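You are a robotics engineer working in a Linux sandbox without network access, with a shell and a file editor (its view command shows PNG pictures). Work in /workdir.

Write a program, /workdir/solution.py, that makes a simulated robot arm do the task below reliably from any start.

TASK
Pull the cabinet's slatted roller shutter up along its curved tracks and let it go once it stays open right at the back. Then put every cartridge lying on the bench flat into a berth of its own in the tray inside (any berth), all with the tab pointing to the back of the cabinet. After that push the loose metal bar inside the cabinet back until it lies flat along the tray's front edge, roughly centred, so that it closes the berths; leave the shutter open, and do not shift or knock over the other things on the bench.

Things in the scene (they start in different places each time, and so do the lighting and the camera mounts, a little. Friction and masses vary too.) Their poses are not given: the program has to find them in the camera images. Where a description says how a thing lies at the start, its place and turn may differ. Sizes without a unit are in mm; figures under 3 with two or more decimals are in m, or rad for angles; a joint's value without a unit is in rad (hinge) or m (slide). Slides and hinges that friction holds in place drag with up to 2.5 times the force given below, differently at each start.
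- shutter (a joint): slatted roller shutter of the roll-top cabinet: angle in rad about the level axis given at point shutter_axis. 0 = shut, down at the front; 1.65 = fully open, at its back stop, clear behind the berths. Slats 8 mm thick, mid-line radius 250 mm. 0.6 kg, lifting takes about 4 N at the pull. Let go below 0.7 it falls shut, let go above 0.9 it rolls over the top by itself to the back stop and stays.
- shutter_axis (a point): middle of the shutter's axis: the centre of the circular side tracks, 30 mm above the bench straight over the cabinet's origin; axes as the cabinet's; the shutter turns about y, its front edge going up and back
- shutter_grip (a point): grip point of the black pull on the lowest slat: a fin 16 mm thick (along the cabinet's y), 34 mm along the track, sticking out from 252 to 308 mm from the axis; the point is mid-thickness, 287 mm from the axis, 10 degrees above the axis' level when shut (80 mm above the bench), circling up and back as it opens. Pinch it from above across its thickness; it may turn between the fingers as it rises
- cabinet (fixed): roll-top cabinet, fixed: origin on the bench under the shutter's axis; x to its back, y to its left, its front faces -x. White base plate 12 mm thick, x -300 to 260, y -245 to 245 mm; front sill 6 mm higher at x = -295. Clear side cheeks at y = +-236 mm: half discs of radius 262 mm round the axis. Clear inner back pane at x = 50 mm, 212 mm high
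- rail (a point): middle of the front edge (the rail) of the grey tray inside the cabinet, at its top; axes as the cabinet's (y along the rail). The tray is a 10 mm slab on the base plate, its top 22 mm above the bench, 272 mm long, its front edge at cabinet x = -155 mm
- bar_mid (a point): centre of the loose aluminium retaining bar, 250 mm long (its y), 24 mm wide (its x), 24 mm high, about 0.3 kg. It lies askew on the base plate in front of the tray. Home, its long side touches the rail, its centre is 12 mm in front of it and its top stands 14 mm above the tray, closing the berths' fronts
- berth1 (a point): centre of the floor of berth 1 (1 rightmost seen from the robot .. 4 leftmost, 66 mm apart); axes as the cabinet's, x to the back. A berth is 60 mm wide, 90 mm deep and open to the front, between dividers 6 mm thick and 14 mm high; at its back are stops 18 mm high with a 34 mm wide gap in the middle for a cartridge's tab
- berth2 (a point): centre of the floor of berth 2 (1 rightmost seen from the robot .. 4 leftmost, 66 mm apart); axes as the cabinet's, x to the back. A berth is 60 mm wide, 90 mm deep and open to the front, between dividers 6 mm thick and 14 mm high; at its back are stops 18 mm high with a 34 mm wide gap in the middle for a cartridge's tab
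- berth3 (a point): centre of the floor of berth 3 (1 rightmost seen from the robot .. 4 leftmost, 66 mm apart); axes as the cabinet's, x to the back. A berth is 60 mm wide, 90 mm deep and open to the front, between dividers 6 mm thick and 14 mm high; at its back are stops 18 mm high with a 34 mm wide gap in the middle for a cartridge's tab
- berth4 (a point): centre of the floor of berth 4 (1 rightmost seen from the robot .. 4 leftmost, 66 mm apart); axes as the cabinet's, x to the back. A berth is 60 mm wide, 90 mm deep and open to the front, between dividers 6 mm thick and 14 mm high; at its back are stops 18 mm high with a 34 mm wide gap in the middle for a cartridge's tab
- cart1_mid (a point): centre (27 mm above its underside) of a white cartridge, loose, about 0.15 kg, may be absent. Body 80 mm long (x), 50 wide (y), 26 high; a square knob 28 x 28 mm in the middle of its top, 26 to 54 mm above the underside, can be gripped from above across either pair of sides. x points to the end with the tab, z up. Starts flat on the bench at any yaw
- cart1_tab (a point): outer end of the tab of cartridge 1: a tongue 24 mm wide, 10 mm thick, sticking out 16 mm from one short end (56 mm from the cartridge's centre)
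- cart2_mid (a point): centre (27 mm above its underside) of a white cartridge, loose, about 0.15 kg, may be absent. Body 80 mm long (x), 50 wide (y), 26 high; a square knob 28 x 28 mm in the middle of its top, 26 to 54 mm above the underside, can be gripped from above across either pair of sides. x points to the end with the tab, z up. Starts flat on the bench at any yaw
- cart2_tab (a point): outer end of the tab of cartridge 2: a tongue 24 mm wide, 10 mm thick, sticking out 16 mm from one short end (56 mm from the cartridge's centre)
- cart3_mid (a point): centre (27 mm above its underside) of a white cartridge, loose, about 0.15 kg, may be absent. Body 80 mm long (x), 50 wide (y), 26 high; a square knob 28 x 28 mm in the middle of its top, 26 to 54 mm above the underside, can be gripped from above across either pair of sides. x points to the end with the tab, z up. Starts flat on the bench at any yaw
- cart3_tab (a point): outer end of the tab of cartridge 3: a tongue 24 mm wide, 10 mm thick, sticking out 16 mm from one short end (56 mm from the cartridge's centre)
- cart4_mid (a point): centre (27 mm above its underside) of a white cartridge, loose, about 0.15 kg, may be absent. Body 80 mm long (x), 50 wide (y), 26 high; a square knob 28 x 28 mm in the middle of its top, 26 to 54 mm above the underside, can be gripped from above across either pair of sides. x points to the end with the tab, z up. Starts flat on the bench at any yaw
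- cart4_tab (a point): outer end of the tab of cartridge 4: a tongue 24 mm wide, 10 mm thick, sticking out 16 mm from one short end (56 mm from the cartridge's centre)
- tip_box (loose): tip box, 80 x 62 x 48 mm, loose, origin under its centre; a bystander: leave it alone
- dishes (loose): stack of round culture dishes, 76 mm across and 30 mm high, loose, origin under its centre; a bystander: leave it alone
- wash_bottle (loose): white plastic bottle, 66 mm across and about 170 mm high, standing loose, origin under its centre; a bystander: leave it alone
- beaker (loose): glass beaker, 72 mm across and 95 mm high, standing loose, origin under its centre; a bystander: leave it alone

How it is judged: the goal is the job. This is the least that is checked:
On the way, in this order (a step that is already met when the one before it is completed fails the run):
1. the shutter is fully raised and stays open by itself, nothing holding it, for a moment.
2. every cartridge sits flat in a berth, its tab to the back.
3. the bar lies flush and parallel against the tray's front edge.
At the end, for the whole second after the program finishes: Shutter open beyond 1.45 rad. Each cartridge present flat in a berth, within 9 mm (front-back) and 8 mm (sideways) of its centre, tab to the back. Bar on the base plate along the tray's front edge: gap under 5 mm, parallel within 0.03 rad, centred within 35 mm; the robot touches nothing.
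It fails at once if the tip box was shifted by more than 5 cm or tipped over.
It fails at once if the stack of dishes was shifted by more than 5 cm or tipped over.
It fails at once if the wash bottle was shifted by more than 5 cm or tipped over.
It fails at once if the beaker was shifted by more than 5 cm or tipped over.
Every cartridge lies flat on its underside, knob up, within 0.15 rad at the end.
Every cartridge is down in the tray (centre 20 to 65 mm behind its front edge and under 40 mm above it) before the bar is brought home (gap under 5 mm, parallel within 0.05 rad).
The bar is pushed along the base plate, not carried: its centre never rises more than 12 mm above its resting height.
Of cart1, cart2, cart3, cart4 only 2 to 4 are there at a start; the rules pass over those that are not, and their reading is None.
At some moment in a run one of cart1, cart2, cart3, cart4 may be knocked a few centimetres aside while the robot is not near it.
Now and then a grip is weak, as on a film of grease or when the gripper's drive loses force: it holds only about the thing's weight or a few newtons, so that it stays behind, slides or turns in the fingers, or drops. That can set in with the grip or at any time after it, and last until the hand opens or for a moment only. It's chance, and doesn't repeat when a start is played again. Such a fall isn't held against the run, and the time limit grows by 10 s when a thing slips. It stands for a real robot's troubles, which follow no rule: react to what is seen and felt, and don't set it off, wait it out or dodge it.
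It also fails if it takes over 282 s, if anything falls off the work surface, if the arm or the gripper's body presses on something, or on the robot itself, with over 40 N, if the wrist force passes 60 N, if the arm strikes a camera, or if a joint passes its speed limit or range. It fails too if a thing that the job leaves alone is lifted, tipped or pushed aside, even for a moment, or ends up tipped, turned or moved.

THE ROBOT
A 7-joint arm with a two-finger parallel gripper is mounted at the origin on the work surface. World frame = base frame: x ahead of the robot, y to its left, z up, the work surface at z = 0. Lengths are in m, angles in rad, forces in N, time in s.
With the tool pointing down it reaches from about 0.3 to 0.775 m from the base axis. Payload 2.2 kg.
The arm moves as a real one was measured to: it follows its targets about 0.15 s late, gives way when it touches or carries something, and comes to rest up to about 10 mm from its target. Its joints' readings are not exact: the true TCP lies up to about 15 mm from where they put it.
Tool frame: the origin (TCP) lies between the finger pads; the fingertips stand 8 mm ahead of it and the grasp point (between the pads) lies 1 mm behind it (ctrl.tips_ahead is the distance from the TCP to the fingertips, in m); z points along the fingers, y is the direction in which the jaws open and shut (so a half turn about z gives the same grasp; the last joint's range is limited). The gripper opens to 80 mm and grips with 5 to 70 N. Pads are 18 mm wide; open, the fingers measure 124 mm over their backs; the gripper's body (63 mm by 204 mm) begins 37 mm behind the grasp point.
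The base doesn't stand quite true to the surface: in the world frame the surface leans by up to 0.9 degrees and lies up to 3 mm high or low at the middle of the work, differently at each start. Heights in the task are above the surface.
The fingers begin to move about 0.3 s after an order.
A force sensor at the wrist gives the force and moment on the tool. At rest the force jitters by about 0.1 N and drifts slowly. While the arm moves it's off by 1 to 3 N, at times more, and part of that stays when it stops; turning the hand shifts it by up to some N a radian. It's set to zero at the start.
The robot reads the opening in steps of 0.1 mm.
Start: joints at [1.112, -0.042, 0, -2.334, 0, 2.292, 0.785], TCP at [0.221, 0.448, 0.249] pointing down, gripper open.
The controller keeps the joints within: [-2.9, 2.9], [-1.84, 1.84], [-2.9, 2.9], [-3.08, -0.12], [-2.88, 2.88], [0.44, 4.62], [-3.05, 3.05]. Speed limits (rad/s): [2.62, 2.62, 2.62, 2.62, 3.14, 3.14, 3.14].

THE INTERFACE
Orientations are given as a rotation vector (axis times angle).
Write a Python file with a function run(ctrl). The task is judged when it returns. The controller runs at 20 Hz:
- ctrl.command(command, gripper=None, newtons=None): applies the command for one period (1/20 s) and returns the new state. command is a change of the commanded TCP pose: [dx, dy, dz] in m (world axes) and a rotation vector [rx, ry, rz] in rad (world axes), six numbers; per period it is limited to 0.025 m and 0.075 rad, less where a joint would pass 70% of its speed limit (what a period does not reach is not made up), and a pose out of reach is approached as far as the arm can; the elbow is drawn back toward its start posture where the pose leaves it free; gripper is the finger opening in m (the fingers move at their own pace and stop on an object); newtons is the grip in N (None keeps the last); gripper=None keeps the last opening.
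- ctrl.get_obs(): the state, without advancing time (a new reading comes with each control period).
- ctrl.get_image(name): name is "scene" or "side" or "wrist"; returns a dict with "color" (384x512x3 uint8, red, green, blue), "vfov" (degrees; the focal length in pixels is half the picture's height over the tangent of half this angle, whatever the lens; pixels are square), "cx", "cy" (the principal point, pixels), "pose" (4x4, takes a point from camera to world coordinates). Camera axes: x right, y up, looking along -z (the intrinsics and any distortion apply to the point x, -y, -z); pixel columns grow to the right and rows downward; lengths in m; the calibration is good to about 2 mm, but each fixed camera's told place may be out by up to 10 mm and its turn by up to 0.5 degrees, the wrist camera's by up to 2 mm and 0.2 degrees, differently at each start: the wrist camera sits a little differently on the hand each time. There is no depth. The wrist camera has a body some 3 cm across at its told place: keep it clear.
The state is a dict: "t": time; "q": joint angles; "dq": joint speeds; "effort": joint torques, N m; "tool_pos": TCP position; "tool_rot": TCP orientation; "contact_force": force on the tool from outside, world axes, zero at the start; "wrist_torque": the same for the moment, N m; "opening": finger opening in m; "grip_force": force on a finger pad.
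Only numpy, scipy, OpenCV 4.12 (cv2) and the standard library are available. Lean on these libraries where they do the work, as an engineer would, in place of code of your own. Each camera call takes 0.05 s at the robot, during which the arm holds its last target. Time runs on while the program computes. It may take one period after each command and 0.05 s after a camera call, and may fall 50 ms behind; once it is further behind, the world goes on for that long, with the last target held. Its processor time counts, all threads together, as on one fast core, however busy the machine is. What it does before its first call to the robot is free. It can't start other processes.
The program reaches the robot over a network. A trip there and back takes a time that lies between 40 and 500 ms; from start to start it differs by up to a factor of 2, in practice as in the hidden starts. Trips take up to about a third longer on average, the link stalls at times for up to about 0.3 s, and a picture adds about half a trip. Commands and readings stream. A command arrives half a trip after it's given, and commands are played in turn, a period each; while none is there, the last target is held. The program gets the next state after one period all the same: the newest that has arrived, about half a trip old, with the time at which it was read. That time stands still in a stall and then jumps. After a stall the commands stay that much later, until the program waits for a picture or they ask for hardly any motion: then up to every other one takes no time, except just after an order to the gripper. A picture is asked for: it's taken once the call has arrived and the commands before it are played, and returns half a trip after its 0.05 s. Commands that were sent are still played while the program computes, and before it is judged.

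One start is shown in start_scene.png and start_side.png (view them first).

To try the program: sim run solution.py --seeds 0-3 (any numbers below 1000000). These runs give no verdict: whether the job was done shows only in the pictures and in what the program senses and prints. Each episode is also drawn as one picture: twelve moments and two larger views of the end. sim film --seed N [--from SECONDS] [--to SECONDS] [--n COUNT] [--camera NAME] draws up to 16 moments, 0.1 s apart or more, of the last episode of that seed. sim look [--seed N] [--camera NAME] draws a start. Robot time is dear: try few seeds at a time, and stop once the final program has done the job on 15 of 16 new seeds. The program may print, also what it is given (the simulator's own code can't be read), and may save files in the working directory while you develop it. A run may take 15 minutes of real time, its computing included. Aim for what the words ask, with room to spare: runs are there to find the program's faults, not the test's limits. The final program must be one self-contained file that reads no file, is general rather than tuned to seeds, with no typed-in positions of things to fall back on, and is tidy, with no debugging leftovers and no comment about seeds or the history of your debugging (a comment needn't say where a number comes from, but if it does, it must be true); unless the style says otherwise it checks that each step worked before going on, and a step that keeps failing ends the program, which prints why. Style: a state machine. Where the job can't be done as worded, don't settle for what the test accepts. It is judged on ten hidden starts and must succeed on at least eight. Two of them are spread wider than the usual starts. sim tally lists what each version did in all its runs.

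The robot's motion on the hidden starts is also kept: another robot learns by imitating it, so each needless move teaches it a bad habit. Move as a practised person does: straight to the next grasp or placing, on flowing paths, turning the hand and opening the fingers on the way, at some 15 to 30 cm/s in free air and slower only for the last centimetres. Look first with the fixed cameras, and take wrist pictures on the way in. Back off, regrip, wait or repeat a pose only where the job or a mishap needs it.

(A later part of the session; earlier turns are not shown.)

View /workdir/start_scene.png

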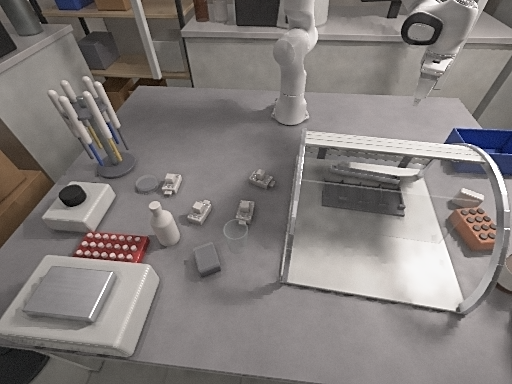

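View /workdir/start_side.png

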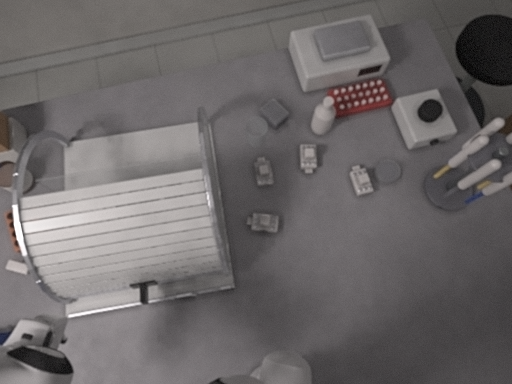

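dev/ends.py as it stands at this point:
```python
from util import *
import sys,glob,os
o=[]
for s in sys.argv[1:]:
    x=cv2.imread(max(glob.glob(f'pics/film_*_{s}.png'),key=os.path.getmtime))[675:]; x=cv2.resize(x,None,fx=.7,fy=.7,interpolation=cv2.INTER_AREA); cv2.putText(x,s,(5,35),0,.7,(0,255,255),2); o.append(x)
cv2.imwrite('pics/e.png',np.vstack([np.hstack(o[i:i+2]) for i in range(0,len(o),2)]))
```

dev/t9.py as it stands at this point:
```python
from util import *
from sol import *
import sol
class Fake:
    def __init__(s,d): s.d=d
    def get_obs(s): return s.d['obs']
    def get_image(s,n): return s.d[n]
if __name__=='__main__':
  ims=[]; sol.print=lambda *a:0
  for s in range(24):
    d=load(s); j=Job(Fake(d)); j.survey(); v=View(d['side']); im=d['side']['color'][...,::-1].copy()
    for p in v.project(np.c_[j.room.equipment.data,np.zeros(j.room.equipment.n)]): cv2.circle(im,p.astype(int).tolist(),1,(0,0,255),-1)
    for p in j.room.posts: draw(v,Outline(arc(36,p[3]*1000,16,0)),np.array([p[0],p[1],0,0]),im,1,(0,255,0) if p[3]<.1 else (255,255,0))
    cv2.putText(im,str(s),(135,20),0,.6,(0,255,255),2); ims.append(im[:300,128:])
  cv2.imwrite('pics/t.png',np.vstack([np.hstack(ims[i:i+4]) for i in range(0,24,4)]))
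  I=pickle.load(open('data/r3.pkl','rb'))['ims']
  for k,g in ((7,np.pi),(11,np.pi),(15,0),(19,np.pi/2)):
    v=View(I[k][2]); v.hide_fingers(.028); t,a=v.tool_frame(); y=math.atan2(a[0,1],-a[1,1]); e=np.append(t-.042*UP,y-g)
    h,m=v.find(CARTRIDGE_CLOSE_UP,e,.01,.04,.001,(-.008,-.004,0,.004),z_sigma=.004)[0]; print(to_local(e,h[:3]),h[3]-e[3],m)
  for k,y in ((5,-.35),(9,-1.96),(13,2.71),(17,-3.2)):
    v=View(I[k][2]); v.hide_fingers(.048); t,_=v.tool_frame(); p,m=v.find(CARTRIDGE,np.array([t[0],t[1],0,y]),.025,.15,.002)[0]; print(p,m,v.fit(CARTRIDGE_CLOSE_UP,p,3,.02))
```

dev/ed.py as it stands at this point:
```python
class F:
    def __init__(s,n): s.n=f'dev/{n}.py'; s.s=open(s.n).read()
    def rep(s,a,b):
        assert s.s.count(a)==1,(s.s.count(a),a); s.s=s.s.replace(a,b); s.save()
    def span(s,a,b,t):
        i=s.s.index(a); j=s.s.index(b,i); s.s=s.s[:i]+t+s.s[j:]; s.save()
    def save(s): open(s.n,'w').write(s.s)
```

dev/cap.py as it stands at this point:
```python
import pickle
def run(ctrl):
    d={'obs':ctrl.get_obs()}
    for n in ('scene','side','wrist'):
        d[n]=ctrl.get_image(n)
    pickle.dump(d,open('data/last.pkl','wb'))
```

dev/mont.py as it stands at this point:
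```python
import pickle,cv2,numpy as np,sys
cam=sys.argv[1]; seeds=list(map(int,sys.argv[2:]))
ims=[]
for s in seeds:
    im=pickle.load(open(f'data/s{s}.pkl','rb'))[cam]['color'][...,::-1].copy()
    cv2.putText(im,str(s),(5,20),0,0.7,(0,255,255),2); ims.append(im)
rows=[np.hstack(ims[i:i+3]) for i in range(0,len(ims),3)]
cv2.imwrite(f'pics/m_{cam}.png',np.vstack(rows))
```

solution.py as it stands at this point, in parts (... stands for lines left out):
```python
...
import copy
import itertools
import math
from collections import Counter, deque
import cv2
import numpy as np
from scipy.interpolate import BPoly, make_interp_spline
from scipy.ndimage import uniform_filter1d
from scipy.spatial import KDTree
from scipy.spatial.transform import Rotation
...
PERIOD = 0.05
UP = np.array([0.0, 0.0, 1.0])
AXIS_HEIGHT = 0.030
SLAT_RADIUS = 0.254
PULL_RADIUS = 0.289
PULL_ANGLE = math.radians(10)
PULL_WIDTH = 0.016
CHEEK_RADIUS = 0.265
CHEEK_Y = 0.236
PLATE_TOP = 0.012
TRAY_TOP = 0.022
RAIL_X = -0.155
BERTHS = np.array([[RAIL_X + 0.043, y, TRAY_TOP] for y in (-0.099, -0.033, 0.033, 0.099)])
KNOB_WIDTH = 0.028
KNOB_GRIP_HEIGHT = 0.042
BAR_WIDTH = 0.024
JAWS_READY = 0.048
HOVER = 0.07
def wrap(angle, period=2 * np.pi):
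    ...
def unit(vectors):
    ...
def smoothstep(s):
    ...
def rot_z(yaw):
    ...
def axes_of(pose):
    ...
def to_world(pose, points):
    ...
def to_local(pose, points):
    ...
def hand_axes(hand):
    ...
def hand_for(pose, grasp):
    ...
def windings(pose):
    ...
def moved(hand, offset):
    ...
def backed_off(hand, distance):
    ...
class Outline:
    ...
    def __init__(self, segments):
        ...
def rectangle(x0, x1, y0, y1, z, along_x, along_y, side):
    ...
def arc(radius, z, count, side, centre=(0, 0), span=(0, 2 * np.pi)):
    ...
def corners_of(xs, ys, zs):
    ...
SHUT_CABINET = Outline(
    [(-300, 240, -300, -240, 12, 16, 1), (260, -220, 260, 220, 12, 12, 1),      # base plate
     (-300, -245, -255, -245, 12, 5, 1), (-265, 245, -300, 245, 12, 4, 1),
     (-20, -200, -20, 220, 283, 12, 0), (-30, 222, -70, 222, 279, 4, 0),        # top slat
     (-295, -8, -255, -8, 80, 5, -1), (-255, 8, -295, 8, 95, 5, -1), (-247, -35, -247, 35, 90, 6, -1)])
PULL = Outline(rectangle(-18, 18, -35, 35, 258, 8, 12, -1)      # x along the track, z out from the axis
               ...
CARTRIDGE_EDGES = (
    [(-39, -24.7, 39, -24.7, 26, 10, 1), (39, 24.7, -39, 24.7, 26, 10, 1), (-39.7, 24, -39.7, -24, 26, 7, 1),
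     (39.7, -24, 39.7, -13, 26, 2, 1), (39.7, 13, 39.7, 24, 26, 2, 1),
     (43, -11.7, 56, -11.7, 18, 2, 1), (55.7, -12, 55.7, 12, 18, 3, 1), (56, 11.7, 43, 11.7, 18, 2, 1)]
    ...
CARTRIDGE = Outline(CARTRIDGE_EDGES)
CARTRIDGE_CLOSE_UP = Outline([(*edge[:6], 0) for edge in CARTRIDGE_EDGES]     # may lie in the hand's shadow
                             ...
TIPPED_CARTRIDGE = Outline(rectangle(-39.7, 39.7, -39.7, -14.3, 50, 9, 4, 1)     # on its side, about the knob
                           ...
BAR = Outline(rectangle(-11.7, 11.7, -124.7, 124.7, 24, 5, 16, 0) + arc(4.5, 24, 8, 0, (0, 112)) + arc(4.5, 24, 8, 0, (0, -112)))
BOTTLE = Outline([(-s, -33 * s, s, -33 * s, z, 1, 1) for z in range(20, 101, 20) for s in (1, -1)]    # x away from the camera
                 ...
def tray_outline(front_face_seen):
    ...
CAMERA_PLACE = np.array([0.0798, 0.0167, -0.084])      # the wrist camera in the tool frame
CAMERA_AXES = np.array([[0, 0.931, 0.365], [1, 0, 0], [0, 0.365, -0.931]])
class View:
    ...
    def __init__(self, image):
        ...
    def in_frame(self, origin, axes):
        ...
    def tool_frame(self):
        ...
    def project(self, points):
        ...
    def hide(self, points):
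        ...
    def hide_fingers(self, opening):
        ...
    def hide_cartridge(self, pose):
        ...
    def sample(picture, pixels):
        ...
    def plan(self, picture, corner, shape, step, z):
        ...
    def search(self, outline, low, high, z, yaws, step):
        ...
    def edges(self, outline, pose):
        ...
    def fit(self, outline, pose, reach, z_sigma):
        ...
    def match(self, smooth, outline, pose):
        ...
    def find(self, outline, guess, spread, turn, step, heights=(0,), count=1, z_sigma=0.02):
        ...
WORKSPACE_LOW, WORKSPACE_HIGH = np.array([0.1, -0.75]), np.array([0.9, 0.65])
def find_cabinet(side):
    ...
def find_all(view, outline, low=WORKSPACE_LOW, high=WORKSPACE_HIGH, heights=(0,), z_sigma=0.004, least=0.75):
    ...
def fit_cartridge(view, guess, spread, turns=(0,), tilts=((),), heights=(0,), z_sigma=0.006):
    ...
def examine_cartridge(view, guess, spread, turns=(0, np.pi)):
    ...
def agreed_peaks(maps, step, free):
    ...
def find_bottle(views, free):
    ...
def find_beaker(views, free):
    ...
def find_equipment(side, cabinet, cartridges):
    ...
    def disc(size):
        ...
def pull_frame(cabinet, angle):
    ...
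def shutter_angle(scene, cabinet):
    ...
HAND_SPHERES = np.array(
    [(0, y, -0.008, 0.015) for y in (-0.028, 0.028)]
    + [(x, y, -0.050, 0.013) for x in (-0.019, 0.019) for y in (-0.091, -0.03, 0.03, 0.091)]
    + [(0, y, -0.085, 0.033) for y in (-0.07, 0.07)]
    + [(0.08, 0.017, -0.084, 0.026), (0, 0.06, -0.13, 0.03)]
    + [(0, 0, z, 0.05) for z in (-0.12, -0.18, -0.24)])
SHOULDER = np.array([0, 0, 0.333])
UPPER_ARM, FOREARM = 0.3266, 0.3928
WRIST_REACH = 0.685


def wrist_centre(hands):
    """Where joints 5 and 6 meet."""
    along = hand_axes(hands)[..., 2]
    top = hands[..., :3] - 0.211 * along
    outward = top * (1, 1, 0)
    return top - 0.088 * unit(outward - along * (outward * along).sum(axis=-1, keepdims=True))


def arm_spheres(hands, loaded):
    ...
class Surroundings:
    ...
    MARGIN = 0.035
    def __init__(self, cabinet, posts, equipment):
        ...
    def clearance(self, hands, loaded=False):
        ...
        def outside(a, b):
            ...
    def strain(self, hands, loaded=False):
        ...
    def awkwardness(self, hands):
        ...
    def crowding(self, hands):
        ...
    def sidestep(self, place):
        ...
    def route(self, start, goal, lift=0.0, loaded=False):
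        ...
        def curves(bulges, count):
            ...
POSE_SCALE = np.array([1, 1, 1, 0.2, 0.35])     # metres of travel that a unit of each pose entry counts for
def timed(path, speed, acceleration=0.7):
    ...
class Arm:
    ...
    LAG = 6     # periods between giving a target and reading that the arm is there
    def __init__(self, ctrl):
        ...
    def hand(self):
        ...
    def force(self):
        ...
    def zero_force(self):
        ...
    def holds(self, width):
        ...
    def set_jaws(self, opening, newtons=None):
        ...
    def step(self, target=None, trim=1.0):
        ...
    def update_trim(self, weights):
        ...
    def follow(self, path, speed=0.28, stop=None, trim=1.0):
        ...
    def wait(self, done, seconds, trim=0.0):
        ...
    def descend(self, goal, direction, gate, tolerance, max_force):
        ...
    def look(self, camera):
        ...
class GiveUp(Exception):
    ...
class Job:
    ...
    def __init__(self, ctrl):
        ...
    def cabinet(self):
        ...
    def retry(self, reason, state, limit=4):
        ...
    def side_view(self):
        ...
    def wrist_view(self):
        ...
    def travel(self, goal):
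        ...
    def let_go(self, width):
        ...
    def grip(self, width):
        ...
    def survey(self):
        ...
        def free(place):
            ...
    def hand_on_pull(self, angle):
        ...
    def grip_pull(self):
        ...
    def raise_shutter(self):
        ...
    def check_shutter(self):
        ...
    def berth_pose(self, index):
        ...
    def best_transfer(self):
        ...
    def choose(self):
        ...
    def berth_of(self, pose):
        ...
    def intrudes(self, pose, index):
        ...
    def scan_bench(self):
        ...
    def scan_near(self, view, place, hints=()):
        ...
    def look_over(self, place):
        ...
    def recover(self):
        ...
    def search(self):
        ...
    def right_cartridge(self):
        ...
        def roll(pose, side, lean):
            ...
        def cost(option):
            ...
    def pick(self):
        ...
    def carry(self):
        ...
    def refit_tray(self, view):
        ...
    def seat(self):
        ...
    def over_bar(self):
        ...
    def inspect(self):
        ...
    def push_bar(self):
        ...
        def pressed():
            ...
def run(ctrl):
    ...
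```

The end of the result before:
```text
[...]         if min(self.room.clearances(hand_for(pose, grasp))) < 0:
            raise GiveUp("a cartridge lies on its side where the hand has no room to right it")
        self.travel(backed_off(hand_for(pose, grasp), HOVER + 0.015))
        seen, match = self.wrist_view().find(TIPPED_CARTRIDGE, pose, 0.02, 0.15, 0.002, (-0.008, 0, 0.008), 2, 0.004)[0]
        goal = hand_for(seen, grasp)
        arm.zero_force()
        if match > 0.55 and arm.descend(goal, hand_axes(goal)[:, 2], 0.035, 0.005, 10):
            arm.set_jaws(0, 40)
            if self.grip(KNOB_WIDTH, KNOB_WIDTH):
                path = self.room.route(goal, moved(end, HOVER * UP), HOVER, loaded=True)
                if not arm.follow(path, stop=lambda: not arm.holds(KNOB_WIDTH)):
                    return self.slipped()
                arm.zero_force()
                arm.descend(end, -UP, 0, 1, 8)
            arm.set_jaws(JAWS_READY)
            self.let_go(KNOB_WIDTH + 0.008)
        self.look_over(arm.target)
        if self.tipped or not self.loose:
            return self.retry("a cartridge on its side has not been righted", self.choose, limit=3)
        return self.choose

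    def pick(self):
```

```bash
cd /workdir && sim run solution.py --seeds 600-603 | grep -v drawn; python dev/ends.py 600 601 602 603; sim tally | tail -1
```

View /workdir/pics/e.png

```text
seed 600: ran (53.62 s, 1.88 s of it while the program computed)
  peaks (forces smoothed over 0.04 s; joint_speed as a share of its limit): {'wrist_N': 15.13, 'joint_speed': 0.45}
  printed:
    Done: shutter open, 3 cartridges berthed, bar 1 mm from the rail and 10 mm off centre
seed 601: ran (46.03 s, 1.27 s of it while the program computed)
  peaks (forces smoothed over 0.04 s; joint_speed as a share of its limit): {'wrist_N': 12.0, 'joint_speed': 0.57}
  printed:
    Done: shutter open, 2 cartridges berthed, bar 0 mm from the rail and 1 mm off centre
seed 602: ran (42.71 s, 1.14 s of it while the program computed)
  peaks (forces smoothed over 0.04 s; joint_speed as a share of its limit): {'wrist_N': 13.78, 'joint_speed': 0.4}
  printed:
    Done: shutter open, 2 cartridges berthed, bar 0 mm from the rail and 5 mm off centre
seed 603: ran (53.95 s, 1.18 s of it while the program computed)
  peaks (forces smoothed over 0.04 s; joint_speed as a share of its limit): {'wrist_N': 18.35, 'joint_speed': 0.41}
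  printed:
    Done: shutter open, 3 cartridges berthed, bar 1 mm from the rail and 8 mm off centre
4 run
version 29, solution.py as it stands: 4 runs, on seeds 600-603; peak wrist force 18 N, highest fall 0 mm, largest shift of a thing to be left alone 0 mm
```

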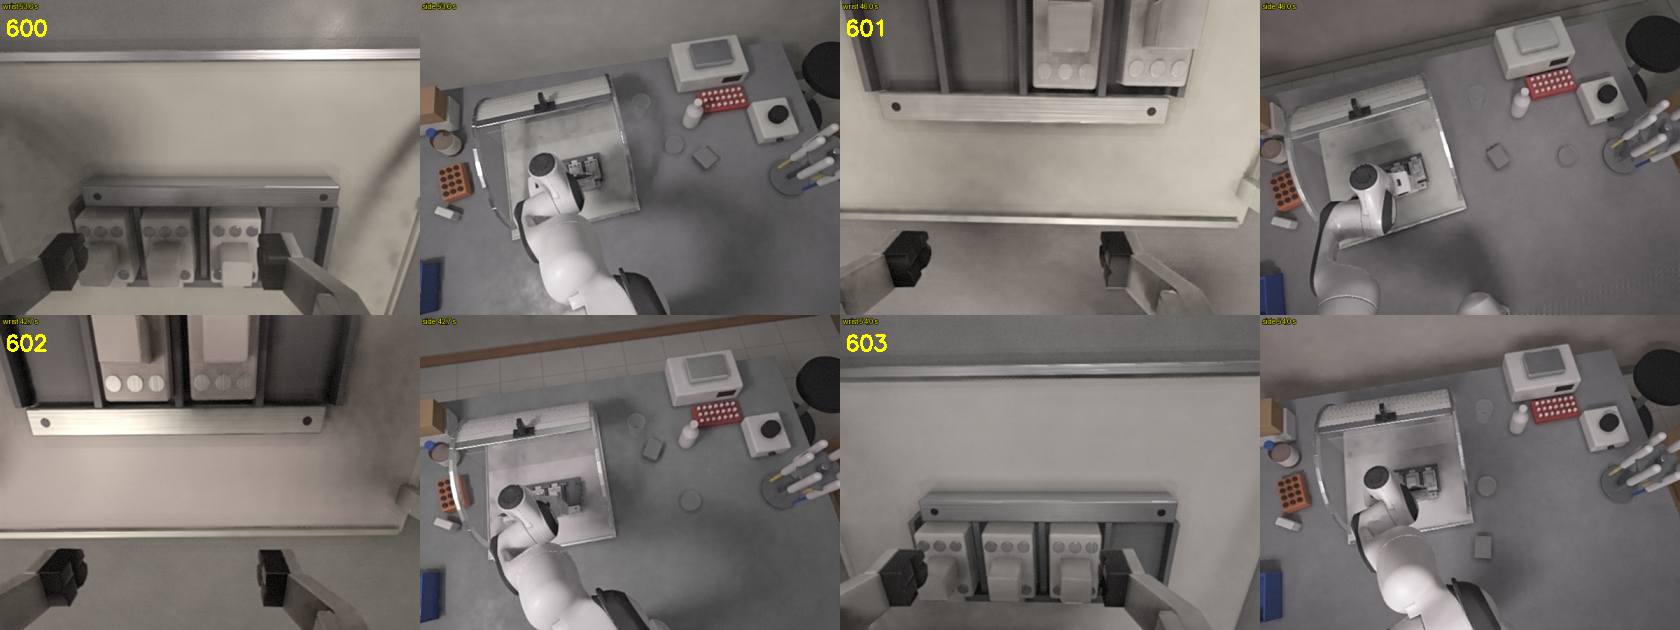

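```bash
cd /workdir && sim run solution.py --seeds 604-607 | grep -v drawn; python dev/ends.py 604 605 606 607; sim tally | tail -1
```

View /workdir/pics/e.png

```text
seed 604: ran (68.23 s, 4.88 s of it while the program computed)
  peaks (forces smoothed over 0.04 s; joint_speed as a share of its limit): {'wrist_N': 14.1, 'joint_speed': 0.44}
  printed:
    50.3 s: a cartridge does not sit in its berth; trying again
    Done: shutter open, 3 cartridges berthed, bar 0 mm from the rail and 4 mm off centre
seed 605: ran (51.09 s, 0.9 s of it while the program computed)
  peaks (forces smoothed over 0.04 s; joint_speed as a share of its limit): {'wrist_N': 11.61, 'joint_speed': 0.55}
  printed:
    Done: shutter open, 3 cartridges berthed, bar 0 mm from the rail and 3 mm off centre
seed 606: ran (78.87 s, 1.93 s of it while the program computed)
  peaks (forces smoothed over 0.04 s; joint_speed as a share of its limit): {'wrist_N': 13.78, 'joint_speed': 0.69}
  printed:
    51.3 s: the cartridge slipped out of the fingers; trying again
    71.7 s: the bar is not home; trying again
    Done: shutter open, 4 cartridges berthed, bar 2 mm from the rail and 2 mm off centre
seed 607: ran (75.17 s, 1.47 s of it while the program computed)
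  peaks (forces smoothed over 0.04 s; joint_speed as a share of its limit): {'wrist_N': 15.9, 'joint_speed': 0.48}
  printed:
    55.2 s: the cartridge slipped out of the fingers; trying again
    Done: shutter open, 4 cartridges berthed, bar 0 mm from the rail and 3 mm off centre
4 run
version 29, solution.py as it stands: 8 runs, on seeds 600-607; peak wrist force 18 N, highest fall 41 mm, largest shift of a thing to be left alone 0 mm
```

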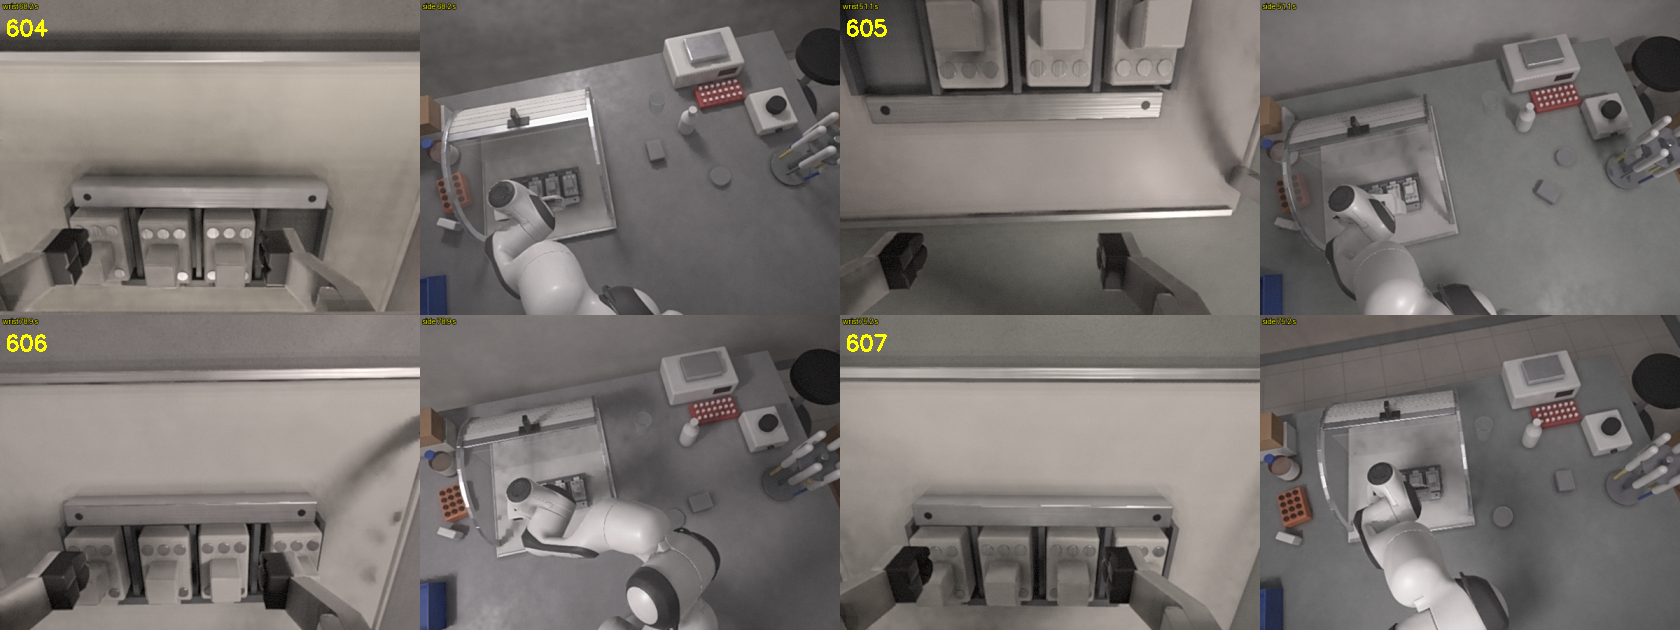

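```bash
cd /workdir && cat > dev/t29.py <<'E'
from t9 import *
np.set_printoptions(precision=2,suppress=True,linewidth=200)
q0=np.array([1.112,-.042,0,-2.334,0,2.292,.785])
def ik(q,p,A,k,W):
    J=kinematics(q)[2]; q=q+(np.eye(7)-np.linalg.pinv(J)@J)@(k*W*(q0-q))
    for _ in range(2):
        pl,ax,J=kinematics(q); q=q+J.T@np.linalg.solve(J@J.T+1e-5*np.eye(6),np.append(p-pl,cv2.Rodrigues(A@ax.T)[0]))
    return q
if __name__=='__main__':
  for s in (103,501,102,100,406):
    log=pickle.load(open(f'data/r{s}.pkl','rb'))['log']; Q=np.array([l[3]['q'] for l in log]); out=[]
    for W in (np.ones(7),np.eye(7)[2]):
      for k in (0,.01,.03,.1):
        q=q0.copy(); p,A,_=kinematics(q); S=[]
        for c,*_ in log: p=p+c[:3]; A=cv2.Rodrigues(c[3:])[0]@A; q=ik(q,p,A,k,W); S.append(q)
        out.append(np.sqrt(((np.array(S)[:-5]-Q[5:])[:,2]**2).mean()))
    print(s,np.array(out),np.abs(Q[:,2]).max())
E
python dev/t29.py; p=$(sim film --seed 606 --from 46 --to 68 --n 16 --camera side | awk '{print $2}'); cp $p pics/t.png
```

View /workdir/pics/t.png

```text
103 [1.03 0.25 0.3  0.37 1.03 0.18 0.11 0.32] 2.122876485019201
501 [0.54 1.24 1.22 0.44 0.54 0.21 0.13 0.15] 0.9627991761582104
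102 [0.45 0.15 0.22 0.34 0.45 0.15 0.08 0.12] 0.49944520541478366
100 [0.48 0.25 0.3  0.43 0.48 0.15 0.1  0.14] 0.6266342880392554
406 [2.09 0.31 1.41 1.4  2.09 0.24 0.16 0.62] 2.2658457366218294
```

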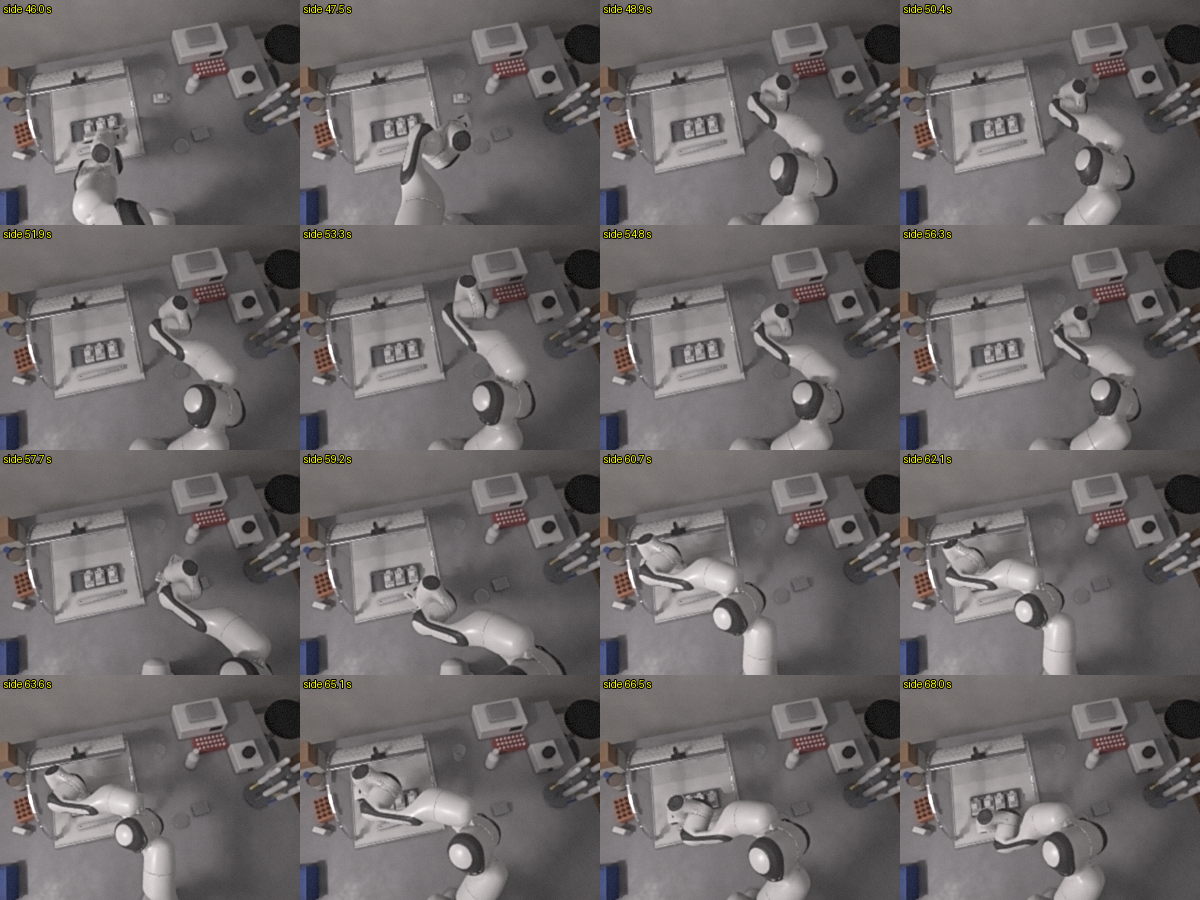

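```bash
cd /workdir && cp solution.py dev/v29.py; cat > dev/e21.py <<'E'
from ed import F
c=F('c_motion')
c.rep('''        excesses = self.MARGIN - cabinet, self.MARGIN - loose, 2 * (0.015 - loose), cramped, span - WRIST_REACH
''','''        # A hand whose axis points back at the raised elbow is near a singularity, where the elbow swings out.
        singular = SW * (SD - np.linalg.norm(np.cross(SHOULDER + UPPER_ARM * UP - hands[..., :3], hand_axes(hands)[..., 2]), axis=-1))
        excesses = self.MARGIN - cabinet, self.MARGIN - loose, 2 * (0.015 - loose), cramped, span - WRIST_REACH, singular
''')
c.rep("WRIST_REACH = 0.685\n","WRIST_REACH = 0.685\nSW=0\nSD=.15\nPB=.1\n")
c.rep("(-0.1, 0.1), (-0.1, 0.1)] * 3","(-0.1, 0.1), (-PB, PB)] * 3")
E
python dev/e21.py; cat > dev/t30.py <<'E'
from t29 import *
import sys
from multiprocessing import Pool
sol.print=lambda *a:0
lo=np.array([-2.9,-1.84,-2.9,-3.08,-2.88,.44,-3.05]); hi=np.array([2.9,1.84,2.9,-.12,2.88,4.62,3.05])
CFG=eval(sys.argv[1])
def one(s):
    j0=Job(Fake(load(s))); j0.survey(); j0.scan_bench(); j0.cabinet[2]=.005; R=[]
    for sol.SW,sol.SD,sol.PB in CFG:
        j=copy.copy(j0); j.loose=list(j0.loose); j.filled=set(); j.arm.target=j.hand_on_pull(1.6)
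        P=[timed(np.array([j.arm.home,j.hand_on_pull(0)]),.2),timed(np.array([j.hand_on_pull(a) for a in np.linspace(0,1.6,30)]),.1)]; cl=[]; zs=[]; pc=[]; corner=0
        while j.loose:
            j.choose(); g=hand_for(j.cartridge,j.grasp); pl=hand_for(j.berth_pose(j.berth),j.grasp); corner+=j.knob_span>.03
            a=j.room.route(j.arm.target,moved(g,HOVER*UP),max(0,.1-j.arm.target[2])); b=j.room.route(g,moved(pl,HOVER*UP),.055,True)
            P+=[timed(a,.28),np.linspace(a[-1],g,40),timed(b,.28),np.linspace(b[-1],pl,40)]; j.arm.target=pl; j.filled.add(j.berth)
            pc.append(min(j.room.clearances(g))); cl.append(min(np.min(j.room.clearances(a[25:])),np.min(j.room.clearances(b[22:],True)))); zs.append(b[:,2].max())
        P.append(timed(j.room.route(pl,j.over_bar(),.03),.28)); q=q0.copy(); Q=[]
        for h in np.vstack(P): q=ik(q,h[:3],hand_axes(h),.03,np.eye(7)[2]); Q.append(q)
        Q=np.array(Q); R.append((np.abs(Q[:,2]).max(),np.minimum(Q-lo,hi-Q).min(),min(cl),min(pc),max(zs),len(Q)*.05,corner))
    return R
R=np.array(Pool(4).map(one,range(48)))
np.set_printoptions(precision=3)
for c,r in zip(CFG,R.swapaxes(0,1)): print(c,'q3',np.sort(r[:,0])[-8:].round(1),'n>1.2',(r[:,0]>1.2).sum(),'lim',np.sort(r[:,1])[:3],'clr',np.sort(r[:,2])[:3],'pick',np.sort(r[:,3])[:3],'z%.3f t%.1f c%d'%(r[:,4].mean(),r[:,5].mean(),r[:,6].sum()))
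E
nproc; time OMP_NUM_THREADS=1 python dev/t30.py "[(0,.15,.1),(.15,.15,.2),(.3,.15,.2),(.15,.2,.2),(.3,.2,.2),(.15,.25,.2),(.6,.12,.2)]"
```

```text
4
(0, 0.15, 0.1) q3 [0.7 0.7 0.8 0.8 0.8 0.9 1.3 5.3] n>1.2 2 lim [-4.952  0.162  0.169] clr [0.003 0.014 0.014] pick [0.008 0.008 0.009] z0.185 t45.5 c7
(0.15, 0.15, 0.2) q3 [0.6 0.6 0.7 0.7 0.7 0.8 0.8 5.8] n>1.2 1 lim [-4.749  0.165  0.17 ] clr [0.003 0.014 0.014] pick [0.008 0.008 0.009] z0.177 t45.5 c7
(0.3, 0.15, 0.2) q3 [0.6 0.6 0.7 0.7 0.7 0.8 0.8 2.1] n>1.2 1 lim [-0.561  0.165  0.17 ] clr [0.003 0.014 0.014] pick [0.008 0.008 0.009] z0.177 t45.5 c7
(0.15, 0.2, 0.2) q3 [0.6 0.6 0.7 0.7 0.7 0.8 0.8 2.1] n>1.2 1 lim [0.039 0.165 0.168] clr [0.003 0.014 0.014] pick [0.008 0.008 0.009] z0.177 t45.5 c7
(0.3, 0.2, 0.2) q3 [0.6 0.6 0.7 0.7 0.7 0.8 0.8 2.1] n>1.2 1 lim [-0.057  0.165  0.167] clr [0.003 0.014 0.014] pick [0.008 0.008 0.009] z0.177 t45.5 c7
(0.15, 0.25, 0.2) q3 [0.6 0.7 0.7 0.7 0.7 0.8 0.8 2.2] n>1.2 1 lim [-0.535  0.166  0.167] clr [0.003 0.014 0.014] pick [0.008 0.008 0.009] z0.177 t45.5 c7
(0.6, 0.12, 0.2) q3 [0.6 0.6 0.7 0.7 0.7 0.8 0.8 2.1] n>1.2 1 lim [-0.574  0.165  0.168] clr [0.003 0.014 0.014] pick [0.008 0.008 0.009] z0.177 t45.5 c7

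real	2m50.990s
user	10m30.015s
sys	0m2.719s
```

```bash
cd /workdir && for s in 601 606; do sim run dev/cap.py --seeds $s | head -1; mv data/last.pkl data/s$s.pkl; done; python - <<'E'
import pickle
for s in (103,406,501,102):
    I=pickle.load(open(f'data/r{s}.pkl','rb'))['ims']; pickle.dump({'obs':I[0][3],**{i[0]:i[2] for i in I[:3]}},open(f'data/s{s}.pkl','wb'))
s=open('dev/t30.py').read()
s=s.replace("corner=0\n","corner=0; txt=''\n").replace("corner+=j.knob_span>.03","corner+=j.knob_span>.03; txt+=' b%d/%d/%.2f/%d'%(j.berth,round(np.degrees(j.grasp[3])),j.grasp[4],1e3*min(j.room.clearances(g)))")
s=s.replace("len(Q)*.05,corner))","len(Q)*.05,corner)); print(s,(sol.SW,sol.SD,sol.PB),np.round(R[-1],3),txt,flush=True)").replace("range(48)","[44,601,606,103,406,501,102,43]")
open('dev/t31.py','w').write(s)
E
OMP_NUM_THREADS=1 python dev/t31.py "[(0,.15,.1),(.15,.2,.2),(.3,.2,.2),(.5,.2,.2),(.3,.25,.3)]" | sort -s -n -k1,1 | grep -v q3
```

```text
seed 601: ran (1.89 s)
seed 606: ran (1.73 s)
43 (0, 0.15, 0.1) [ 0.33  0.19  0.    0.01  0.15 54.9   1.  ]  b1/0/0.00/29 b0/0/0.00/130 b3/180/0.00/171 b2/135/0.70/9
43 (0.15, 0.2, 0.2) [ 0.33  0.19  0.    0.01  0.14 54.9   1.  ]  b1/0/0.00/29 b0/0/0.00/130 b3/180/0.00/171 b2/135/0.70/9
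43 (0.3, 0.2, 0.2) [ 0.33  0.19  0.    0.01  0.14 54.9   1.  ]  b1/0/0.00/29 b0/0/0.00/130 b3/180/0.00/171 b2/135/0.70/9
43 (0.5, 0.2, 0.2) [ 0.33  0.19  0.    0.01  0.14 54.9   1.  ]  b1/0/0.00/29 b0/0/0.00/130 b3/180/0.00/171 b2/135/0.70/9
43 (0.3, 0.25, 0.3) [ 0.33  0.19  0.    0.01  0.14 54.9   1.  ]  b1/0/0.00/29 b0/0/0.00/130 b3/180/0.00/171 b2/135/0.70/9
44 (0, 0.15, 0.1) [ 0.63  0.18  0.03  0.01  0.17 53.9   1.  ]  b2/180/0.00/181 b1/180/0.00/51 b3/90/0.35/32 b0/-60/0.35/7
44 (0.15, 0.2, 0.2) [ 0.49  0.18  0.03  0.01  0.15 53.95  1.  ]  b2/180/0.00/181 b1/180/0.00/51 b3/90/0.35/32 b0/-60/0.35/7
44 (0.3, 0.2, 0.2) [ 0.49  0.18  0.03  0.01  0.15 53.95  1.  ]  b2/180/0.00/181 b1/180/0.00/51 b3/90/0.35/32 b0/-60/0.35/7
44 (0.5, 0.2, 0.2) [ 0.49  0.18  0.03  0.01  0.15 53.95  1.  ]  b2/180/0.00/181 b1/180/0.00/51 b3/90/0.35/32 b0/-60/0.35/7
44 (0.3, 0.25, 0.3) [ 0.49  0.18  0.03  0.01  0.15 53.95  1.  ]  b2/180/0.00/181 b1/180/0.00/51 b3/90/0.35/32 b0/-60/0.35/7
102 (0, 0.15, 0.1) [ 0.53  0.18  0.03  0.03  0.22 31.65  0.  ]  b2/180/-0.07/29 b1/0/0.49/38
102 (0.15, 0.2, 0.2) [ 0.64  0.18  0.03  0.03  0.22 31.65  0.  ]  b2/180/-0.07/29 b1/0/0.49/38
102 (0.3, 0.2, 0.2) [ 0.64  0.18  0.03  0.03  0.22 31.65  0.  ]  b2/180/-0.07/29 b1/0/0.49/38
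102 (0.5, 0.2, 0.2) [ 0.64  0.18  0.03  0.03  0.22 31.65  0.  ]  b2/180/-0.07/29 b1/0/0.49/38
102 (0.3, 0.25, 0.3) [ 0.58  0.18  0.03  0.03  0.21 31.7   0.  ]  b2/180/-0.07/29 b1/0/0.49/38
103 (0, 0.15, 0.1) [ 2.57  0.16  0.02  0.03  0.32 53.75  0.  ]  b1/180/0.00/184 b2/0/0.00/34 b0/0/0.00/45 b3/0/0.70/29
103 (0.15, 0.2, 0.2) [ 1.97  0.05  0.03  0.03  0.27 53.95  0.  ]  b1/180/0.00/184 b2/0/0.00/34 b0/0/0.00/45 b3/0/0.70/29
103 (0.3, 0.2, 0.2) [ 1.97  0.05  0.03  0.03  0.27 53.95  0.  ]  b1/180/0.00/184 b2/0/0.00/34 b0/0/0.00/45 b3/0/0.70/29
103 (0.5, 0.2, 0.2) [ 1.97  0.05  0.03  0.03  0.27 53.95  0.  ]  b1/180/0.00/184 b2/0/0.00/34 b0/0/0.00/45 b3/0/0.70/29
103 (0.3, 0.25, 0.3) [ 1.97  0.03  0.03  0.03  0.25 54.2   0.  ]  b1/180/0.00/184 b2/0/0.00/34 b0/0/0.00/45 b3/0/0.70/29
406 (0, 0.15, 0.1) [ 0.53  0.18  0.02  0.01  0.19 44.2   0.  ]  b1/0/0.00/129 b2/0/0.00/206 b0/0/0.49/7
406 (0.15, 0.2, 0.2) [ 0.53  0.18  0.02  0.01  0.19 44.2   0.  ]  b1/0/0.00/129 b2/0/0.00/206 b0/0/0.49/7
406 (0.3, 0.2, 0.2) [ 0.53  0.18  0.02  0.01  0.19 44.2   0.  ]  b1/0/0.00/129 b2/0/0.00/206 b0/0/0.49/7
406 (0.5, 0.2, 0.2) [ 0.53  0.18  0.02  0.01  0.19 44.2   0.  ]  b1/0/0.00/129 b2/0/0.00/206 b0/0/0.49/7
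406 (0.3, 0.25, 0.3) [ 0.61  0.18  0.02  0.01  0.19 44.2   0.  ]  b1/0/0.00/129 b2/0/0.00/206 b0/0/0.49/7
501 (0, 0.15, 0.1) [ 1.1   0.18  0.03  0.02  0.26 43.5   0.  ]  b2/180/0.14/29 b1/0/0.49/30 b0/180/0.35/19
501 (0.15, 0.2, 0.2) [ 1.21  0.18  0.03  0.02  0.23 43.7   0.  ]  b2/180/0.14/29 b1/0/0.49/30 b0/180/0.35/19
501 (0.3, 0.2, 0.2) [ 1.22  0.17  0.03  0.02  0.23 43.7   0.  ]  b2/180/0.14/29 b1/0/0.49/30 b0/180/0.35/19
501 (0.5, 0.2, 0.2) [ 1.26  0.18  0.03  0.02  0.23 43.7   0.  ]  b2/180/0.14/29 b1/0/0.49/30 b0/180/0.35/19
501 (0.3, 0.25, 0.3) [ 0.79  0.17  0.02  0.02  0.21 43.8   0.  ]  b2/180/0.14/29 b1/0/0.49/30 b0/180/0.35/19
601 (0, 0.15, 0.1) [ 2.08  0.17  0.03  0.03  0.28 34.3   1.  ]  b0/90/-0.42/31 b1/-60/0.70/35
601 (0.15, 0.2, 0.2) [ 1.02 -0.17  0.03  0.03  0.24 34.45  1.  ]  b0/90/-0.42/31 b1/-60/0.70/35
601 (0.3, 0.2, 0.2) [ 1.3  -0.17  0.03  0.03  0.25 34.4   1.  ]  b0/90/-0.42/31 b1/-60/0.70/35
601 (0.5, 0.2, 0.2) [ 2.1   0.16  0.03  0.03  0.26 34.3   1.  ]  b0/90/-0.42/31 b1/-60/0.70/35
601 (0.3, 0.25, 0.3) [ 0.93 -0.16  0.03  0.03  0.22 34.55  1.  ]  b0/90/-0.42/31 b1/-60/0.70/35
606 (0, 0.15, 0.1) [ 156.79 -282.58    0.03    0.03    0.21   54.25    1.  ]  b1/180/0.00/84 b2/180/-0.14/30 b0/0/0.70/27 b3/135/0.35/32
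606 (0.15, 0.2, 0.2) [ 34.09 -62.2    0.03   0.03   0.21  54.25   1.  ]  b1/180/0.00/84 b0/180/-0.14/30 b2/0/0.70/27 b3/135/0.35/32
606 (0.3, 0.2, 0.2) [ 2.56 -6.32  0.03  0.03  0.2  54.2   1.  ]  b1/180/0.00/84 b0/180/-0.14/30 b2/0/0.70/27 b3/135/0.35/32
606 (0.5, 0.2, 0.2) [  9.81 -27.62   0.03   0.03   0.2   54.25   1.  ]  b1/180/0.00/84 b0/180/-0.14/30 b2/0/0.70/27 b3/135/0.35/32
606 (0.3, 0.25, 0.3) [ 2.34 -0.35  0.03  0.03  0.2  54.3   1.  ]  b1/180/0.00/84 b0/180/-0.14/30 b2/0/0.70/27 b3/135/0.35/32
```

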